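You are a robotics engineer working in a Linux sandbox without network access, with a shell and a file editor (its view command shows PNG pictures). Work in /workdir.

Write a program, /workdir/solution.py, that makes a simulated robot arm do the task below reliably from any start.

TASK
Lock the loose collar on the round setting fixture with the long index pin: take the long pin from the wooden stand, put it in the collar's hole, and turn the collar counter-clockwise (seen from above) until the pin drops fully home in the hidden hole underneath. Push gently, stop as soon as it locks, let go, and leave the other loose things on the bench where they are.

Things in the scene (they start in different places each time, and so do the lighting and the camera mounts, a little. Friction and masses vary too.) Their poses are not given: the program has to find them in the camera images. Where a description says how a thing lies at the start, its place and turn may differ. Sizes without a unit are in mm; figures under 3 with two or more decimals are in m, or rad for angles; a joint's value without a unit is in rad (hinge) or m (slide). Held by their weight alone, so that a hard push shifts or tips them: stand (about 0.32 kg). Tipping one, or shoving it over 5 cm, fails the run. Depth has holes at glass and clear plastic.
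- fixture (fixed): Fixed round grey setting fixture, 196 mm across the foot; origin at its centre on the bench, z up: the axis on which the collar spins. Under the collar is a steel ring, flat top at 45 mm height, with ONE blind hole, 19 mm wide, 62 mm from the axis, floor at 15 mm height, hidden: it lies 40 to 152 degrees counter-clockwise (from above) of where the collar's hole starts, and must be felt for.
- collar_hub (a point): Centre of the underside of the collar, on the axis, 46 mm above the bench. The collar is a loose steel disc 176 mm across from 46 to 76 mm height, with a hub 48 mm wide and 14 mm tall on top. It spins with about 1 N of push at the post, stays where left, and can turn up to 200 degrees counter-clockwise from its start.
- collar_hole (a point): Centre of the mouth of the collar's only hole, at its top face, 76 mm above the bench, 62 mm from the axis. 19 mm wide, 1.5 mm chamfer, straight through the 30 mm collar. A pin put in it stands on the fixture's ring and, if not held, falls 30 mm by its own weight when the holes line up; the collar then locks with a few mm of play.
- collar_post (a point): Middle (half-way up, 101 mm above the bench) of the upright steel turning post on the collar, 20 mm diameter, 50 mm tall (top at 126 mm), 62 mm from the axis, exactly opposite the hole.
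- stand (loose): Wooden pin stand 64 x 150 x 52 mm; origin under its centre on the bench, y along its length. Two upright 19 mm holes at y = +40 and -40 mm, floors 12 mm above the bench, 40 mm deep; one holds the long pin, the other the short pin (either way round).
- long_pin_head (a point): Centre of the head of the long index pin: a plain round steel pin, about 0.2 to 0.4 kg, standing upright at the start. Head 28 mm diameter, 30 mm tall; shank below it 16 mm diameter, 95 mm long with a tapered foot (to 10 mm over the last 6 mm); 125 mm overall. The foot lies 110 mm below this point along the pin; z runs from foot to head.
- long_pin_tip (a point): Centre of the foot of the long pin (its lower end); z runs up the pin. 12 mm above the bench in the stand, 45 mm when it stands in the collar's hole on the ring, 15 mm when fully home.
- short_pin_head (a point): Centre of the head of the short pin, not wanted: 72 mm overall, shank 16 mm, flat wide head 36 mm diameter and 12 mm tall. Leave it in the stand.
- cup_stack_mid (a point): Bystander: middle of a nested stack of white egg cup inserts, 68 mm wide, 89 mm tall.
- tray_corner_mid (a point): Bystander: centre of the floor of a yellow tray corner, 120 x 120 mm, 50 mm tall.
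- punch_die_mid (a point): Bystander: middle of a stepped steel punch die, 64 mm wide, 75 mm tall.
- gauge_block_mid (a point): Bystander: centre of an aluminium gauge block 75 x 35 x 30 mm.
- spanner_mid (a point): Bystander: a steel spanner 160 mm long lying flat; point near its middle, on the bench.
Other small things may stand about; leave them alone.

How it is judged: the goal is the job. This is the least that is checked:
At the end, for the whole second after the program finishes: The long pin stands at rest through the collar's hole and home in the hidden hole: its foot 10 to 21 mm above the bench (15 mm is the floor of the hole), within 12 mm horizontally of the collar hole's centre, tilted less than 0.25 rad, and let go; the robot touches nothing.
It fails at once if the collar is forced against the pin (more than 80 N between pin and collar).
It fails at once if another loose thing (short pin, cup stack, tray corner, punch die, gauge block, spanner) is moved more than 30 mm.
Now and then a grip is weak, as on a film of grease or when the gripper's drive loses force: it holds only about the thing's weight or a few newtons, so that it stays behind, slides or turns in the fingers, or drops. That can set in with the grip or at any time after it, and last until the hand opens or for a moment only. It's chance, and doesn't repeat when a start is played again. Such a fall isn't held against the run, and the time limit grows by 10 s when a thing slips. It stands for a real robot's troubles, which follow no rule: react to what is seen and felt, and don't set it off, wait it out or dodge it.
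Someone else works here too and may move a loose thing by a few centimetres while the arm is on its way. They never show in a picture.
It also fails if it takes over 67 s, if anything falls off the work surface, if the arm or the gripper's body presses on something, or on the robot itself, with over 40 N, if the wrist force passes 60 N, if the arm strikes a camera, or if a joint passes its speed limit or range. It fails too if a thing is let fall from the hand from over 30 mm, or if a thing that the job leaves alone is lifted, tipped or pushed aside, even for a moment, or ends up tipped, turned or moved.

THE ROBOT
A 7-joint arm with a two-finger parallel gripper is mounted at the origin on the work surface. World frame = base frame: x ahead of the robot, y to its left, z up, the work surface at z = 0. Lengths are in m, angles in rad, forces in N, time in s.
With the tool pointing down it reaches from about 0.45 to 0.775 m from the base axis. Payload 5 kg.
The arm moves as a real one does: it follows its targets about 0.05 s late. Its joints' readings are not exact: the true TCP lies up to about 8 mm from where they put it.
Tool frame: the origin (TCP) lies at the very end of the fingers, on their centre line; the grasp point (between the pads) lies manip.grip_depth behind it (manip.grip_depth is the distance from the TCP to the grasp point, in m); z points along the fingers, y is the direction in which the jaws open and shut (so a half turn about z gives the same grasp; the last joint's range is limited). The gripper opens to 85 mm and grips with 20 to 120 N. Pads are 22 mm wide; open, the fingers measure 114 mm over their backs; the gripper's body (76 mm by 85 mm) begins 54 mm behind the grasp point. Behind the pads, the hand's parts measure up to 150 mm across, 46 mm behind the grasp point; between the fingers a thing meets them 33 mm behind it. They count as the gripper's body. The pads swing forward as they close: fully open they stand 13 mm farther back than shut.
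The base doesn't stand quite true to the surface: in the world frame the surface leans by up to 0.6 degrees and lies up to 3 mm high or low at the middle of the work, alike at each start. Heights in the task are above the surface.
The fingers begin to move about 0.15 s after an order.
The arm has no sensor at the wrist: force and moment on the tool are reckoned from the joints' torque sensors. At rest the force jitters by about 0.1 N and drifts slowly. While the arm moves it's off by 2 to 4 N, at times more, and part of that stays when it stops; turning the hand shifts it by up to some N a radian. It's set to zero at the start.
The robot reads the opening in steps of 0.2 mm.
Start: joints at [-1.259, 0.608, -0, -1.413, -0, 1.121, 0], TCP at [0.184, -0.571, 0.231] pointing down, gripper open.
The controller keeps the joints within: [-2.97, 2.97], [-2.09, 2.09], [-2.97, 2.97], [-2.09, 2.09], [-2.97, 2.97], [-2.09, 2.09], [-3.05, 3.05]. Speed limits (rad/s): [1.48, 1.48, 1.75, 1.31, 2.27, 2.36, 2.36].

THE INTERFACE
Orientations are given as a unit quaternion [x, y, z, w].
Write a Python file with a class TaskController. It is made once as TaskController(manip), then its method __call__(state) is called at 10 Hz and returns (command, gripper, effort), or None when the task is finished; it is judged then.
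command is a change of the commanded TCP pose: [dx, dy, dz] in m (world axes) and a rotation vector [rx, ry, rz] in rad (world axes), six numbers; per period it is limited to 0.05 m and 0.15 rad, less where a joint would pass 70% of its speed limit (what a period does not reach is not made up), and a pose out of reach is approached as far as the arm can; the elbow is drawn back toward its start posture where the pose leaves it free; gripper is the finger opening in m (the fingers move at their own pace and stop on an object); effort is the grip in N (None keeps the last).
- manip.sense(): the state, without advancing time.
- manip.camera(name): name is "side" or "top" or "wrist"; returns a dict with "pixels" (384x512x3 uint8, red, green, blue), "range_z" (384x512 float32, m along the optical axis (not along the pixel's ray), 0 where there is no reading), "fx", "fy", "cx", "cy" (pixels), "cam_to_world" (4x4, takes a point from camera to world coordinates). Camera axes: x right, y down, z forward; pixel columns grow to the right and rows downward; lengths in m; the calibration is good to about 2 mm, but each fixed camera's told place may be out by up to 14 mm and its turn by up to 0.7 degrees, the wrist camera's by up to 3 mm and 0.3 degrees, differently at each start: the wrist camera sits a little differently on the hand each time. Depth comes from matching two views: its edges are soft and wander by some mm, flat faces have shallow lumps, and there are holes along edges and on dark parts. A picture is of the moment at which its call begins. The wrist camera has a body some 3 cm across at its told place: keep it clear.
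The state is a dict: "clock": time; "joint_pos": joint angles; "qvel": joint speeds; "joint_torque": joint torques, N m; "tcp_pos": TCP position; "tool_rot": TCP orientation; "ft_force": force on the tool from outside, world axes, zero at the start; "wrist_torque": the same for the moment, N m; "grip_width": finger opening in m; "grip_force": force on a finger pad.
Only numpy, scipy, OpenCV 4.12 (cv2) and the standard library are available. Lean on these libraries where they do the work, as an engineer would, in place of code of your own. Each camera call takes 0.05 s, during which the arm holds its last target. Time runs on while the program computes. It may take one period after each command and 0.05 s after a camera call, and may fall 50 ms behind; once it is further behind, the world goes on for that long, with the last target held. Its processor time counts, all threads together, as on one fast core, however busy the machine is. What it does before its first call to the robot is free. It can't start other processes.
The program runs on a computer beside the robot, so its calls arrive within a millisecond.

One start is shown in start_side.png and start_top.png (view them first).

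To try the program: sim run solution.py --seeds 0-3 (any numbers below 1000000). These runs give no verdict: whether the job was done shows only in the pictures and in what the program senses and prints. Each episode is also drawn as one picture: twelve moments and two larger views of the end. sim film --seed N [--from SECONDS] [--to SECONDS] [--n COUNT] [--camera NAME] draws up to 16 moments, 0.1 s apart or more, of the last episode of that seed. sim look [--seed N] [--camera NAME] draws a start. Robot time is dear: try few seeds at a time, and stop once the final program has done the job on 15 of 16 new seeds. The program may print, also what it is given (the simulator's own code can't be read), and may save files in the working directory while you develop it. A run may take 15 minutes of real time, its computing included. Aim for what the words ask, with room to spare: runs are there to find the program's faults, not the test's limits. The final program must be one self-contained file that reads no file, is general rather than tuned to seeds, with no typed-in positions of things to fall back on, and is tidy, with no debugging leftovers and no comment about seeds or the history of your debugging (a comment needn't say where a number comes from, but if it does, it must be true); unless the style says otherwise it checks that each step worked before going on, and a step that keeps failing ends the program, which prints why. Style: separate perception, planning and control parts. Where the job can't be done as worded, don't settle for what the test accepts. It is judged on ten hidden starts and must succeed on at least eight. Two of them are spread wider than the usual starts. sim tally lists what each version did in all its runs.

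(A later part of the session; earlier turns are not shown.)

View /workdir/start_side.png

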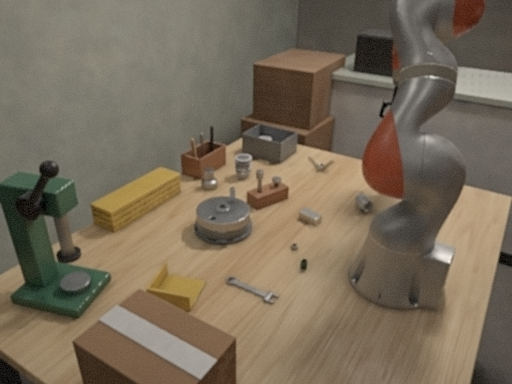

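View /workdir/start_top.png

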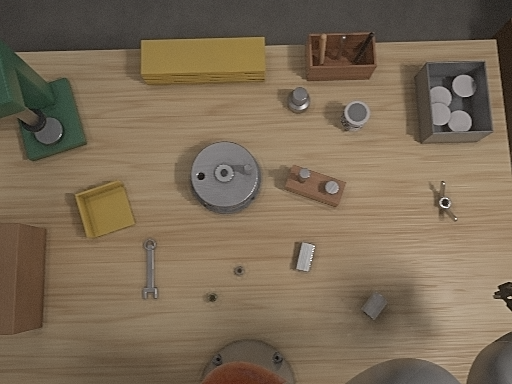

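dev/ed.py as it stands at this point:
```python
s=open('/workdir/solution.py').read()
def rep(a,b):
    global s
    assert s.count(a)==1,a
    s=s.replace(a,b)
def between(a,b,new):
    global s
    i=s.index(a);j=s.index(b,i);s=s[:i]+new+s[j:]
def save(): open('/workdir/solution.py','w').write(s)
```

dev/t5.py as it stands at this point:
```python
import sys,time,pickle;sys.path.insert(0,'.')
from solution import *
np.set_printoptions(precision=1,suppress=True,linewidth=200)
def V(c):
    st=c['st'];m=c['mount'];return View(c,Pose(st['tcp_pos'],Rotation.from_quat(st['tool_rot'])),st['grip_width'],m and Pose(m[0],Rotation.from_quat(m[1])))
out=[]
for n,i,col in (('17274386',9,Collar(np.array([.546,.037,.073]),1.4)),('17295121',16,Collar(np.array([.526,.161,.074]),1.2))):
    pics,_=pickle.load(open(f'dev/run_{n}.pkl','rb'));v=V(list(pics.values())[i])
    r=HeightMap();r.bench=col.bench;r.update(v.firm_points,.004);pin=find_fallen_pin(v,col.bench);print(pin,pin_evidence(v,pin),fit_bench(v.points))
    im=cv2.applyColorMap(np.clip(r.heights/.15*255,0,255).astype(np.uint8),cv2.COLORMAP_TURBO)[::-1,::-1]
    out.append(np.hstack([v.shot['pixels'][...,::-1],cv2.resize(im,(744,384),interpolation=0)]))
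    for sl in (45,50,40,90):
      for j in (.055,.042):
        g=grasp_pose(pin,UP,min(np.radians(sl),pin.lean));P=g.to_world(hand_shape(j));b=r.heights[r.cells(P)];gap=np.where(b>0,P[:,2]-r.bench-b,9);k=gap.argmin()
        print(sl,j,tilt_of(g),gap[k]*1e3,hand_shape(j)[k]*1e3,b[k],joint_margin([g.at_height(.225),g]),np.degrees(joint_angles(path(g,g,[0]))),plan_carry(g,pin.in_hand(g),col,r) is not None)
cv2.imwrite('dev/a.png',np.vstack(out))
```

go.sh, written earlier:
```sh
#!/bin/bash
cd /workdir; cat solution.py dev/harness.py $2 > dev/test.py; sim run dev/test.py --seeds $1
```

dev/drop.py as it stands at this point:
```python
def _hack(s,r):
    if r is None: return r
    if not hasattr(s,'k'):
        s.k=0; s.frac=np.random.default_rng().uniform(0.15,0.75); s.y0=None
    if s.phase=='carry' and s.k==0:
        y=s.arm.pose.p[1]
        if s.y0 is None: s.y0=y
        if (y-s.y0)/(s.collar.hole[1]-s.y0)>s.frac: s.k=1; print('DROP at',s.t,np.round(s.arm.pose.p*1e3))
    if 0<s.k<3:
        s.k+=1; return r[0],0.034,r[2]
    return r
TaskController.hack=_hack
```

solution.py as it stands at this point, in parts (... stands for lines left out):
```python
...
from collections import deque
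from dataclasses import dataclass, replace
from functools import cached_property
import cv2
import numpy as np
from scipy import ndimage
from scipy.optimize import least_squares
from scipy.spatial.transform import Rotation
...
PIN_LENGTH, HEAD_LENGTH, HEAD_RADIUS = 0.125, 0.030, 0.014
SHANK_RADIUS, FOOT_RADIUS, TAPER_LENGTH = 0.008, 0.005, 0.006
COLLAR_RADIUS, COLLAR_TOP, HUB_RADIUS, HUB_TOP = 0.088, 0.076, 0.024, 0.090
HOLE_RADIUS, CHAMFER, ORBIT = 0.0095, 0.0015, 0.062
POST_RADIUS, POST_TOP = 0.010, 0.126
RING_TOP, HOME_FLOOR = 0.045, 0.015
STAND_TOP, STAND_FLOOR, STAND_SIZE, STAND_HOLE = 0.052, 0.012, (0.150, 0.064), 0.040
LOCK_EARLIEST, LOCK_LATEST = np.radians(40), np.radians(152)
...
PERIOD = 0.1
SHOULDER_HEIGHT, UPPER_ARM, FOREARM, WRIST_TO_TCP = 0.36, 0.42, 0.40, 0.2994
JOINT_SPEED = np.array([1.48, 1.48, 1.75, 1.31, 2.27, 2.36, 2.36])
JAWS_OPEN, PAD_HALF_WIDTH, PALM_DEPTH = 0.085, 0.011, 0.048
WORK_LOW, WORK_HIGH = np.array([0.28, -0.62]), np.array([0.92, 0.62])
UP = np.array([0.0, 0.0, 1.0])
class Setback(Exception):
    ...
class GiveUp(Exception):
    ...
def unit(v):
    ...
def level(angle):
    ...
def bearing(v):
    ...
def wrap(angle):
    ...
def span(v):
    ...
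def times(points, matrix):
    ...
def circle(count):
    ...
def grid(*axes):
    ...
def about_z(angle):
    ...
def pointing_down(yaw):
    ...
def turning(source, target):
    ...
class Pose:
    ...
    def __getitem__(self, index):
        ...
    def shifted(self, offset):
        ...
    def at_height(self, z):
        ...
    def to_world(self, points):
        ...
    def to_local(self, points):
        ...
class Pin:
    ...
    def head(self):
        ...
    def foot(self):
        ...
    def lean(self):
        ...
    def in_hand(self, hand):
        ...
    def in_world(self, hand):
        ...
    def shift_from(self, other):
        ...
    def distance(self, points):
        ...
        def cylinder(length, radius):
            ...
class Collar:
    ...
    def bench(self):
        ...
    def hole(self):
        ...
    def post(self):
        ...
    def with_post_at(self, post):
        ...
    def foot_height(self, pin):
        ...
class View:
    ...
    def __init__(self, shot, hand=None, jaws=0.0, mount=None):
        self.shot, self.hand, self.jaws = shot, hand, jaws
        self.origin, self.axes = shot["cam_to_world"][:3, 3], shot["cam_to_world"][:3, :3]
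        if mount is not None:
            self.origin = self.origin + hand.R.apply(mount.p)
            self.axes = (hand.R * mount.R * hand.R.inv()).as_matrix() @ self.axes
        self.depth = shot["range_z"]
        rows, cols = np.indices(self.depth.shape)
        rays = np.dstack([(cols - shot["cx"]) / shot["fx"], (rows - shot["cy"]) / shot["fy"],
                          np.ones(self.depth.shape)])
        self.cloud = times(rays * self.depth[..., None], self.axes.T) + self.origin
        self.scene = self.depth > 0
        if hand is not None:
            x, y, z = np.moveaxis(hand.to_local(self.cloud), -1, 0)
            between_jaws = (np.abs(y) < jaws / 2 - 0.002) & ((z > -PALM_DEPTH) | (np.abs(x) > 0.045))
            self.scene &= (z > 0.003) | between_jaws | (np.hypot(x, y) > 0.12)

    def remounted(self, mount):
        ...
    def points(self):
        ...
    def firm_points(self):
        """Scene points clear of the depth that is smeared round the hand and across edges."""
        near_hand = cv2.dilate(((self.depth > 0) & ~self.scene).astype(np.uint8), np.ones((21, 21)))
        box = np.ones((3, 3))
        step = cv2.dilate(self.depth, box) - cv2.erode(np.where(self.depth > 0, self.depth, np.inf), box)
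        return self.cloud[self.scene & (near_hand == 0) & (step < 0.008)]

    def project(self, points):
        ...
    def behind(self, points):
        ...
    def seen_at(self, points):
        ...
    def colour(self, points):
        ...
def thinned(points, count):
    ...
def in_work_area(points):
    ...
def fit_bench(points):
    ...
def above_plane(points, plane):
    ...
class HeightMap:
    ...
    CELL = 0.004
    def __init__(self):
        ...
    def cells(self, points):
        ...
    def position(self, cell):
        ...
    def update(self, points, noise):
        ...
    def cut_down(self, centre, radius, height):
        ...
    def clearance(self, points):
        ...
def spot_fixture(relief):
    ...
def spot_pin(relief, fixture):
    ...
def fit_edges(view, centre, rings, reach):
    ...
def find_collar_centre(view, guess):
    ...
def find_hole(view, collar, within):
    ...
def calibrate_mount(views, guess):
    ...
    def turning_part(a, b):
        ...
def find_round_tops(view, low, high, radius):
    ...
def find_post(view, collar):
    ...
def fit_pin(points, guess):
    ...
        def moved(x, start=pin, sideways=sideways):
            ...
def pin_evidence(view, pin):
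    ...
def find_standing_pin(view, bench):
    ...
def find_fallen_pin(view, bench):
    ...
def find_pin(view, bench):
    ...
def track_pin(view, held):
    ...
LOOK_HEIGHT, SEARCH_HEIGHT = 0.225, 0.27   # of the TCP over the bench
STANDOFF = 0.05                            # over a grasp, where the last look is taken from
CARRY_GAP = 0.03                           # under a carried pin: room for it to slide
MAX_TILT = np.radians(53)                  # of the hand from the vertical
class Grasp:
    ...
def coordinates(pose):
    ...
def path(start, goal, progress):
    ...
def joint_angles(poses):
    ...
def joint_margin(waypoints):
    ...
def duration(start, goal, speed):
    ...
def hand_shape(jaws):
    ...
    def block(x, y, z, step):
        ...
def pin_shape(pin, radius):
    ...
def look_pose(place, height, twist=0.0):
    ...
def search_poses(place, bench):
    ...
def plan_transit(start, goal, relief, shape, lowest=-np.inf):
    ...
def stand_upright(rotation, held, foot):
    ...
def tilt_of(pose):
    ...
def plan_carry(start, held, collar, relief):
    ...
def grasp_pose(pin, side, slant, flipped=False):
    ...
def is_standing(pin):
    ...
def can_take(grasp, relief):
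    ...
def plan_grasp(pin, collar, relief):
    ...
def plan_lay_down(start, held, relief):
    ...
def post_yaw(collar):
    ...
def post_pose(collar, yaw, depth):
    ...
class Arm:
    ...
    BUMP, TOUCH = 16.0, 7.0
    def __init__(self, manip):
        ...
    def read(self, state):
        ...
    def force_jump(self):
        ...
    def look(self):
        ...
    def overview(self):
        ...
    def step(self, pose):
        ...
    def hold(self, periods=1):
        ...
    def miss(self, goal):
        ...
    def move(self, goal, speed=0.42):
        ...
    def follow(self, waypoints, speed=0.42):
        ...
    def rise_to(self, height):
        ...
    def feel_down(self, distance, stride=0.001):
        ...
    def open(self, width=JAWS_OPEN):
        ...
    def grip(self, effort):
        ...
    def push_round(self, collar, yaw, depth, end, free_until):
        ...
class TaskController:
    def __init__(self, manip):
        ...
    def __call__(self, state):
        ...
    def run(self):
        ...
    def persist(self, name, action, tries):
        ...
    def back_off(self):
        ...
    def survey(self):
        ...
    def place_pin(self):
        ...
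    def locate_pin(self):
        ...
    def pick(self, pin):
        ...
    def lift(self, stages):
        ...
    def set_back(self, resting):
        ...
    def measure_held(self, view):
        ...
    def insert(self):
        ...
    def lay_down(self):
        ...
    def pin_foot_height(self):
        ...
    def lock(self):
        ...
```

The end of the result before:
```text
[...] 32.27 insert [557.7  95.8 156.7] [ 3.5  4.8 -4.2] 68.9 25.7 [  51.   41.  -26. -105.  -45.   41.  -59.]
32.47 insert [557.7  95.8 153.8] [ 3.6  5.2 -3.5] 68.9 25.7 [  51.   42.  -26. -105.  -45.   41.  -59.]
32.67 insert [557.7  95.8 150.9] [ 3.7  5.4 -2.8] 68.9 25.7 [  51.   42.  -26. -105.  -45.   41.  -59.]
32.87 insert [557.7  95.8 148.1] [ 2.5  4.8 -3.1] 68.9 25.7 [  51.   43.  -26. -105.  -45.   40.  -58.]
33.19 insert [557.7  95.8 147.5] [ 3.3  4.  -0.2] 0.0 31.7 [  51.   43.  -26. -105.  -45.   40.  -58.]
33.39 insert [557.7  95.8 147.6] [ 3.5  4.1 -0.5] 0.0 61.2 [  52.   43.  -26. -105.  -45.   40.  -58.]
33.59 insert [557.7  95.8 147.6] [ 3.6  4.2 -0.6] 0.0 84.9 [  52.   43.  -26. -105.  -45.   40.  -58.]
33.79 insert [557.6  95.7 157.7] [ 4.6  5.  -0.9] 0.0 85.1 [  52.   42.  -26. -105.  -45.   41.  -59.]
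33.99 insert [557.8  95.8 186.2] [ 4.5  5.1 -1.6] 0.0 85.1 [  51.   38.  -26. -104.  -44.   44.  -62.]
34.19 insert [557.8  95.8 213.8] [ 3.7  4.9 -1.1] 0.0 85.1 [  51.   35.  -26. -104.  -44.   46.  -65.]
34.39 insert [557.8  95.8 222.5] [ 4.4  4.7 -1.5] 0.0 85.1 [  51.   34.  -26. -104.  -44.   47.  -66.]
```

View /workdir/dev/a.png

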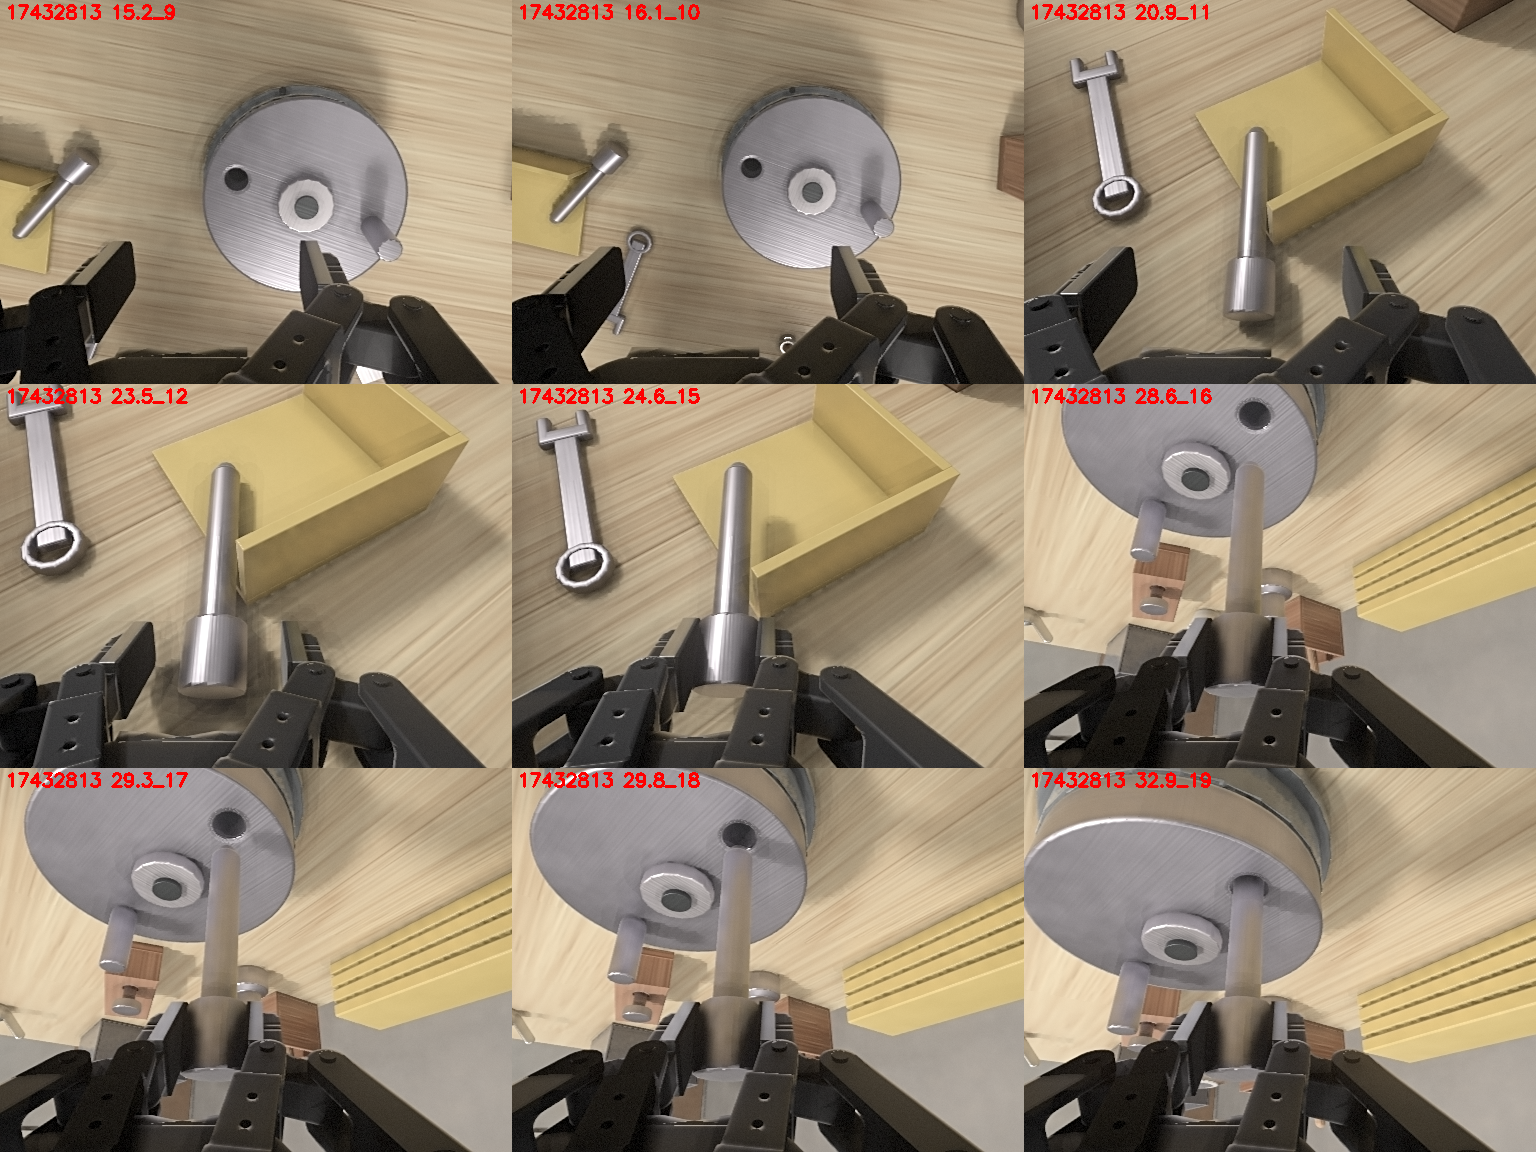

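```bash
cd /workdir; python3 - <<'E'
import sys;sys.path.insert(0,'dev')
from ed import *
rep('''        self.scene = self.depth > 0
''','''        self.scene = self.depth > 0
        self.by_hand = np.zeros(self.depth.shape, bool)
''')
rep('''            self.scene &= (z > 0.003) | between_jaws | (np.hypot(x, y) > 0.12)
''','''            self.by_hand = self.scene & (z < 0.003) & (np.hypot(x, y) < 0.12)
            self.scene &= between_jaws | ~self.by_hand
''')
rep("cv2.dilate(((self.depth > 0) & ~self.scene).astype(np.uint8)","cv2.dilate(self.by_hand.astype(np.uint8)")
save()
E
OMP_NUM_THREADS=1 python3 dev/t5.py | head -4
cat > dev/t6.py <<'E'
import sys,time,pickle,glob;sys.path.insert(0,'.')
from solution import *
np.set_printoptions(precision=1,suppress=True,linewidth=200)
def V(c):
    st=c['st'];m=c['mount'];return View(c,Pose(st['tcp_pos'],Rotation.from_quat(st['tool_rot'])),st['grip_width'],m and Pose(m[0],Rotation.from_quat(m[1])))
def hole(v):
    P=v.points;P=P[(abs(P[:,2]-.052)<.007)&(span(P-v.hand.p)<.14)];return P
for f in sorted(glob.glob('dev/run_*.pkl'))[:9]:
    pics,_=pickle.load(open(f,'rb'));vs=list(pics.values())
    print(f,[ [np.round(t*1e3,1) for t in find_round_tops(V(vs[i]),.07,.095,.018)] for i in (2,4,5,6)])
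r=HeightMap()
for rad in (.36,.38,.40,.42,.45,.6,.75,.79):
  for fx,fy,a in ((.42,.1,2.2),(.55,.1,1.5),(.73,.1,.7)):
    pin=Pin(level(-.5)*rad+UP*.137,-UP);col=Collar(np.array([fx,fy,.076]),a);t=time.time()
    try: g=plan_grasp(pin,col,r);print(rad,fx,round(np.degrees(tilt_of(g.pose))),round(np.degrees(coordinates(g.pose)[3])),round(time.time()-t,2),end=' | ')
    except Setback as e: print(rad,fx,e,round(time.time()-t,2),end=' | ')
  print()
E
OMP_NUM_THREADS=1 python3 dev/t6.py
sed -i 's/uniform(0.15,0.75)/uniform(0.02,0.45)/' dev/drop.py; dev/go.sh 8-13 dev/drop.py
```

```text
Pin(top=array([0.5, 0.1, 0.1]), axis=array([ 0.5, -0.9, -0. ])) (np.float64(0.9888888888888889), np.float64(0.0), np.float64(1.0)) [ 0. -0. -0.]
45 0.055 0.7437491949169752 1.3998001953618444 [-11.   26.5   0. ] 0.07741634 0.3508581080609783 [[ 31.4  48.6   0.  -98.  -57.3  53.5 136.8]] True
45 0.042 0.7437491949169752 1.3998001953618444 [-11.   25.7   0. ] 0.07741634 0.3508581080609783 [[ 31.4  48.6   0.  -98.  -57.3  53.5 136.8]] True
50 0.055 0.6564827323172592 1.7394870659367956 [-11.   43.5   0. ] 0.07707665 0.3488176069178073 [[ 29.3  46.8   0.  -98.3 -52.9  49.9 131.6]] True
dev/run_17069849.pkl [[array([ 715.9, -135.8,   76.5]), array([ 622.7, -179.8,   85.3]), array([619.3, -11.6,  75.1])], [], [], []]
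dev/run_17075920.pkl [[array([ 378.9, -244.1,   85.9])], [array([ 378.6, -244. ,   85.9])], [array([ 378.6, -244.1,   85.9])], [array([ 378.9, -244. ,   85.9])]]
dev/run_17087926.pkl [[array([ 379.4, -306.3,   87.4])], [array([ 379.5, -306.7,   87.2])], [array([ 379.4, -306.6,   87.2])], [array([ 379.3, -306.5,   87.3])]]
dev/run_17274386.pkl [[array([ 762.2, -178.8,   74.8]), array([ 604.6, -221.2,   83.2])], [], [], []]
dev/run_17295121.pkl [[array([ 532.5, -147.1,   84. ])], [], [], []]
dev/run_17427735.pkl [[array([ 558.4, -201.4,   88.3])], [], [array([ 557.8, -202. ,   88. ])], [array([ 557.9, -201.7,   88.1])]]
dev/run_17432813.pkl [[array([ 762. , -178.9,   74.8]), array([ 604.2, -221.5,   83.3])], [], [], []]
dev/run_17444033.pkl [[array([ 532.4, -147.1,   84. ])], [], [], []]
dev/run_17450687.pkl [[array([ 516.6, -469.1,   89.4])], [array([ 657.3, -382.4,   94.4]), array([ 516.1, -469.4,   89.2])], [array([ 657.4, -382.3,   94.4]), array([ 516.1, -469.3,   89.2])], [array([ 516.3, -469.4,   89.2])]]
0.36 0.42 12 0 0.04 | 0.36 0.55 12 0 0.03 | 0.36 0.73 12 0 0.05 | 
0.38 0.42 12 0 0.03 | 0.38 0.55 12 0 0.03 | 0.38 0.73 12 0 0.03 | 
0.4 0.42 12 0 0.03 | 0.4 0.55 12 0 0.02 | 0.4 0.73 12 0 0.04 | 
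0.42 0.42 12 0 0.15 | 0.42 0.55 0 0 0.04 | 0.42 0.73 0 0 0.04 | 
0.45 0.42 12 0 0.15 | 0.45 0.55 0 0 0.02 | 0.45 0.73 0 0 0.02 | 
0.6 0.42 12 0 0.13 | 0.6 0.55 0 0 0.01 | 0.6 0.73 0 0 0.01 | 
0.75 0.42 12 45 0.1 | 0.75 0.55 0 0 0.01 | 0.75 0.73 0 0 0.01 | 
0.79 0.42 12 90 0.11 | 0.79 0.55 0 0 0.01 | 0.79 0.73 0 0 0.01 | 
seed 8: ran (61.78 s, 1.73 s of it while the program computed)
  peaks (forces smoothed over 0.04 s; joint_speed as a share of its limit): {'wrist_N': 7.94, 'joint_speed': 0.51}
  printed:
    DROP at 13.0667 [ 558. -212.  247.]
    Setback in putting the pin in the collar: the pin dropped from the fingers
    Done: the pin is home and the collar is locked.
    survey@0.0 locate_pin@5.5 [[ 511. -320.  125.] [ 0.02 -0.02 -1.  ]] pick@7.2 lift@10.0 back_off@13.6 locate_pin@14.3 [[696. -99.  16.] [-1.   -0.04 -0.07]] pick@14.8 lift@20.6 lay_down@21.2 locate_pin@27.6 [[ 630. -196.   16.] [-0.3  -0.95 -0.06]] pick@27.9 lift@36.7 insert@40.7 locate_pin@46.5 [[571.  87. 155.] [ 0.   -0.01 -1.  ]] lock@47.7 pin_foot_height@47.7 [44.8] pin_foot_height@59.3 [14.9]
    run_17660780 centre [581.  26.  76.] start 98 turned 105 maxpad 3.825293183326721
seed 9: ran (52.25 s, 1.25 s of it while the program computed)
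  peaks (forces smoothed over 0.04 s; joint_speed as a share of its limit): {'wrist_N': 6.95, 'joint_speed': 0.51}
  printed:
    DROP at 13.1667 [ 570. -142.  217.]
    Setback in putting the pin in the collar: the pin dropped from the fingers
    Done: the pin is home and the collar is locked.
    survey@0.0 locate_pin@5.5 [[ 418. -281.  125.] [ 0.02 -0.02 -1.  ]] pick@7.2 lift@10.1 back_off@13.7 locate_pin@14.8 [[493.  36.  15.] [ 0.32 -0.95 -0.05]] pick@15.1 lift@22.5 insert@28.1 locate_pin@33.8 [[657.  35. 157.] [ 0.01 -0.03 -1.  ]] lock@34.8 pin_foot_height@34.8 [44.4] pin_foot_height@49.8 [15.0]
    run_17645051 centre [663. -29.  79.] start 96 turned 149 maxpad 3.732360452413559
seed 10: ran (70.38 s, 1.72 s of it while the program computed)
  peaks (forces smoothed over 0.04 s; joint_speed as a share of its limit): {'wrist_N': 19.89, 'joint_speed': 0.54}
  printed:
    Setback in putting the pin in the collar: the grip was weak and the pin has been set back
    DROP at 18.025 [ 665. -179.  213.]
    Setback in putting the pin in the collar: the pin dropped from the fingers
    Done: the pin is home and the collar is locked.
    survey@0.0 locate_pin@5.5 [[ 636. -322.  125.] [ 0.01  0.   -1.  ]] pick@7.3 lift@10.1 back_off@11.6 locate_pin@12.7 [[ 635. -323.  125.] [ 0.02 -0.01 -1.  ]] pick@13.0 lift@15.7 back_off@18.5 locate_pin@19.6 [[773. -50.  16.] [-0.89 -0.45 -0.07]] pick@19.9 lift@27.8 lay_down@28.4 locate_pin@37.0 [[ 506. -190.   15.] [-0.35 -0.93 -0.05]] pick@37.3 lift@42.9 insert@46.7 locate_pin@52.5 [[637.  77. 155.] [ 0.01 -0.01 -1.  ]] lock@53.6 pin_foot_height@53.6 [44.3] pin_foot_height@67.8 [14.3]
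    run_17674869 centre [619.  17.  77.] start 72 turned 134 maxpad 5.957269370555878
seed 11: ran (67.11 s, 1.81 s of it while the program computed)
  peaks (forces smoothed over 0.04 s; joint_speed as a share of its limit): {'wrist_N': 24.38, 'joint_speed': 0.54}
  printed:
    DROP at 13.075 [ 622. -300.  213.]
    Setback in putting the pin in the collar: the pin dropped from the fingers
    Done: the pin is home and the collar is locked.
    survey@0.0 locate_pin@5.6 [[ 581. -389.  125.] [ 0.01 -0.02 -1.  ]] pick@7.8 lift@10.7 back_off@13.6 locate_pin@14.7 [[ 684. -111.   15.] [-0.3  -0.95 -0.05]] pick@15.0 lift@22.0 lay_down@22.5 locate_pin@28.3 [[ 571. -104.   15.] [-0.18 -0.98 -0.05]] pick@28.8 lift@33.7 lay_down@34.4 locate_pin@39.9 [[492. -89.  15.] [-0.18 -0.98 -0.06]] pick@40.1 lift@45.7 insert@49.6 locate_pin@55.3 [[627. 148. 154.] [ 0.   -0.01 -1.  ]] lock@56.4 pin_foot_height@56.4 [44.5] pin_foot_height@64.7 [14.3]
    run_17676801 centre [618.  86.  76.] start 80 turned 58 maxpad 4.034277945756912
seed 12: ran (58.71 s, 1.56 s of it while the program computed)
  peaks (forces smoothed over 0.04 s; joint_speed as a share of its limit): {'wrist_N': 9.91, 'joint_speed': 0.53}
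  printed:
    DROP at 13.7 [ 555. -151.  214.]
    Setback in putting the pin in the collar: the pin dropped from the fingers
    Done: the pin is home and the collar is locked.
    survey@0.0 locate_pin@5.8 [[ 488. -286.  126.] [ 0.01 -0.01 -1.  ]] pick@7.9 lift@10.7 back_off@14.2 locate_pin@15.3 [[612.  59.  16.] [-0.26 -0.97 -0.05]] pick@15.6 lift@22.5 lay_down@23.0 locate_pin@28.4 [[660. -39.  17.] [-0.56 -0.83 -0.06]] pick@29.0 lift@35.4 insert@41.1 locate_pin@46.7 [[541. 254. 156.] [ 0.02 -0.02 -1.  ]] lock@48.2 pin_foot_height@48.2 [44.7] pin_foot_height@56.3 [14.5]
    run_17763045 centre [539. 193.  77.] start 86 turned 59 maxpad 2.864189073443413
seed 13: ran (56.93 s, 0.97 s of it while the program computed)
  peaks (forces smoothed over 0.04 s; joint_speed as a share of its limit): {'wrist_N': 13.21, 'joint_speed': 0.53}
  printed:
    DROP at 13.475 [ 622. -189.  247.]
    Setback in putting the pin in the collar: the pin dropped from the fingers
    Done: the pin is home and the collar is locked.
    survey@0.0 locate_pin@5.4 [[ 513. -420.  128.] [ 0.02 -0.01 -1.  ]] pick@7.4 lift@10.2 back_off@14.0 locate_pin@14.7 [[748. -96.  19.] [-0.49 -0.87 -0.06]] pick@15.2 lift@22.2 lay_down@22.7 locate_pin@29.3 [[ 593. -183.   19.] [-0.73 -0.68 -0.06]] pick@29.9 lift@35.5 insert@39.9 locate_pin@45.8 [[628.  89. 157.] [-0.01 -0.02 -1.  ]] lock@47.2 pin_foot_height@47.2 [44.2] pin_foot_height@54.5 [14.1]
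    run_17777387 centre [629.  26.  79.] start 91 turned 49 maxpad 4.316861182451248
seed 8 drawn, picture: /workdir/pics/film_30_8.png
seed 9 drawn, picture: /workdir/pics/film_30_9.png
seed 10 drawn, picture: /workdir/pics/film_30_10.png
seed 11 drawn, picture: /workdir/pics/film_30_11.png
seed 12 drawn, picture: /workdir/pics/film_30_12.png
seed 13 drawn, picture: /workdir/pics/film_30_13.png
6 run
```

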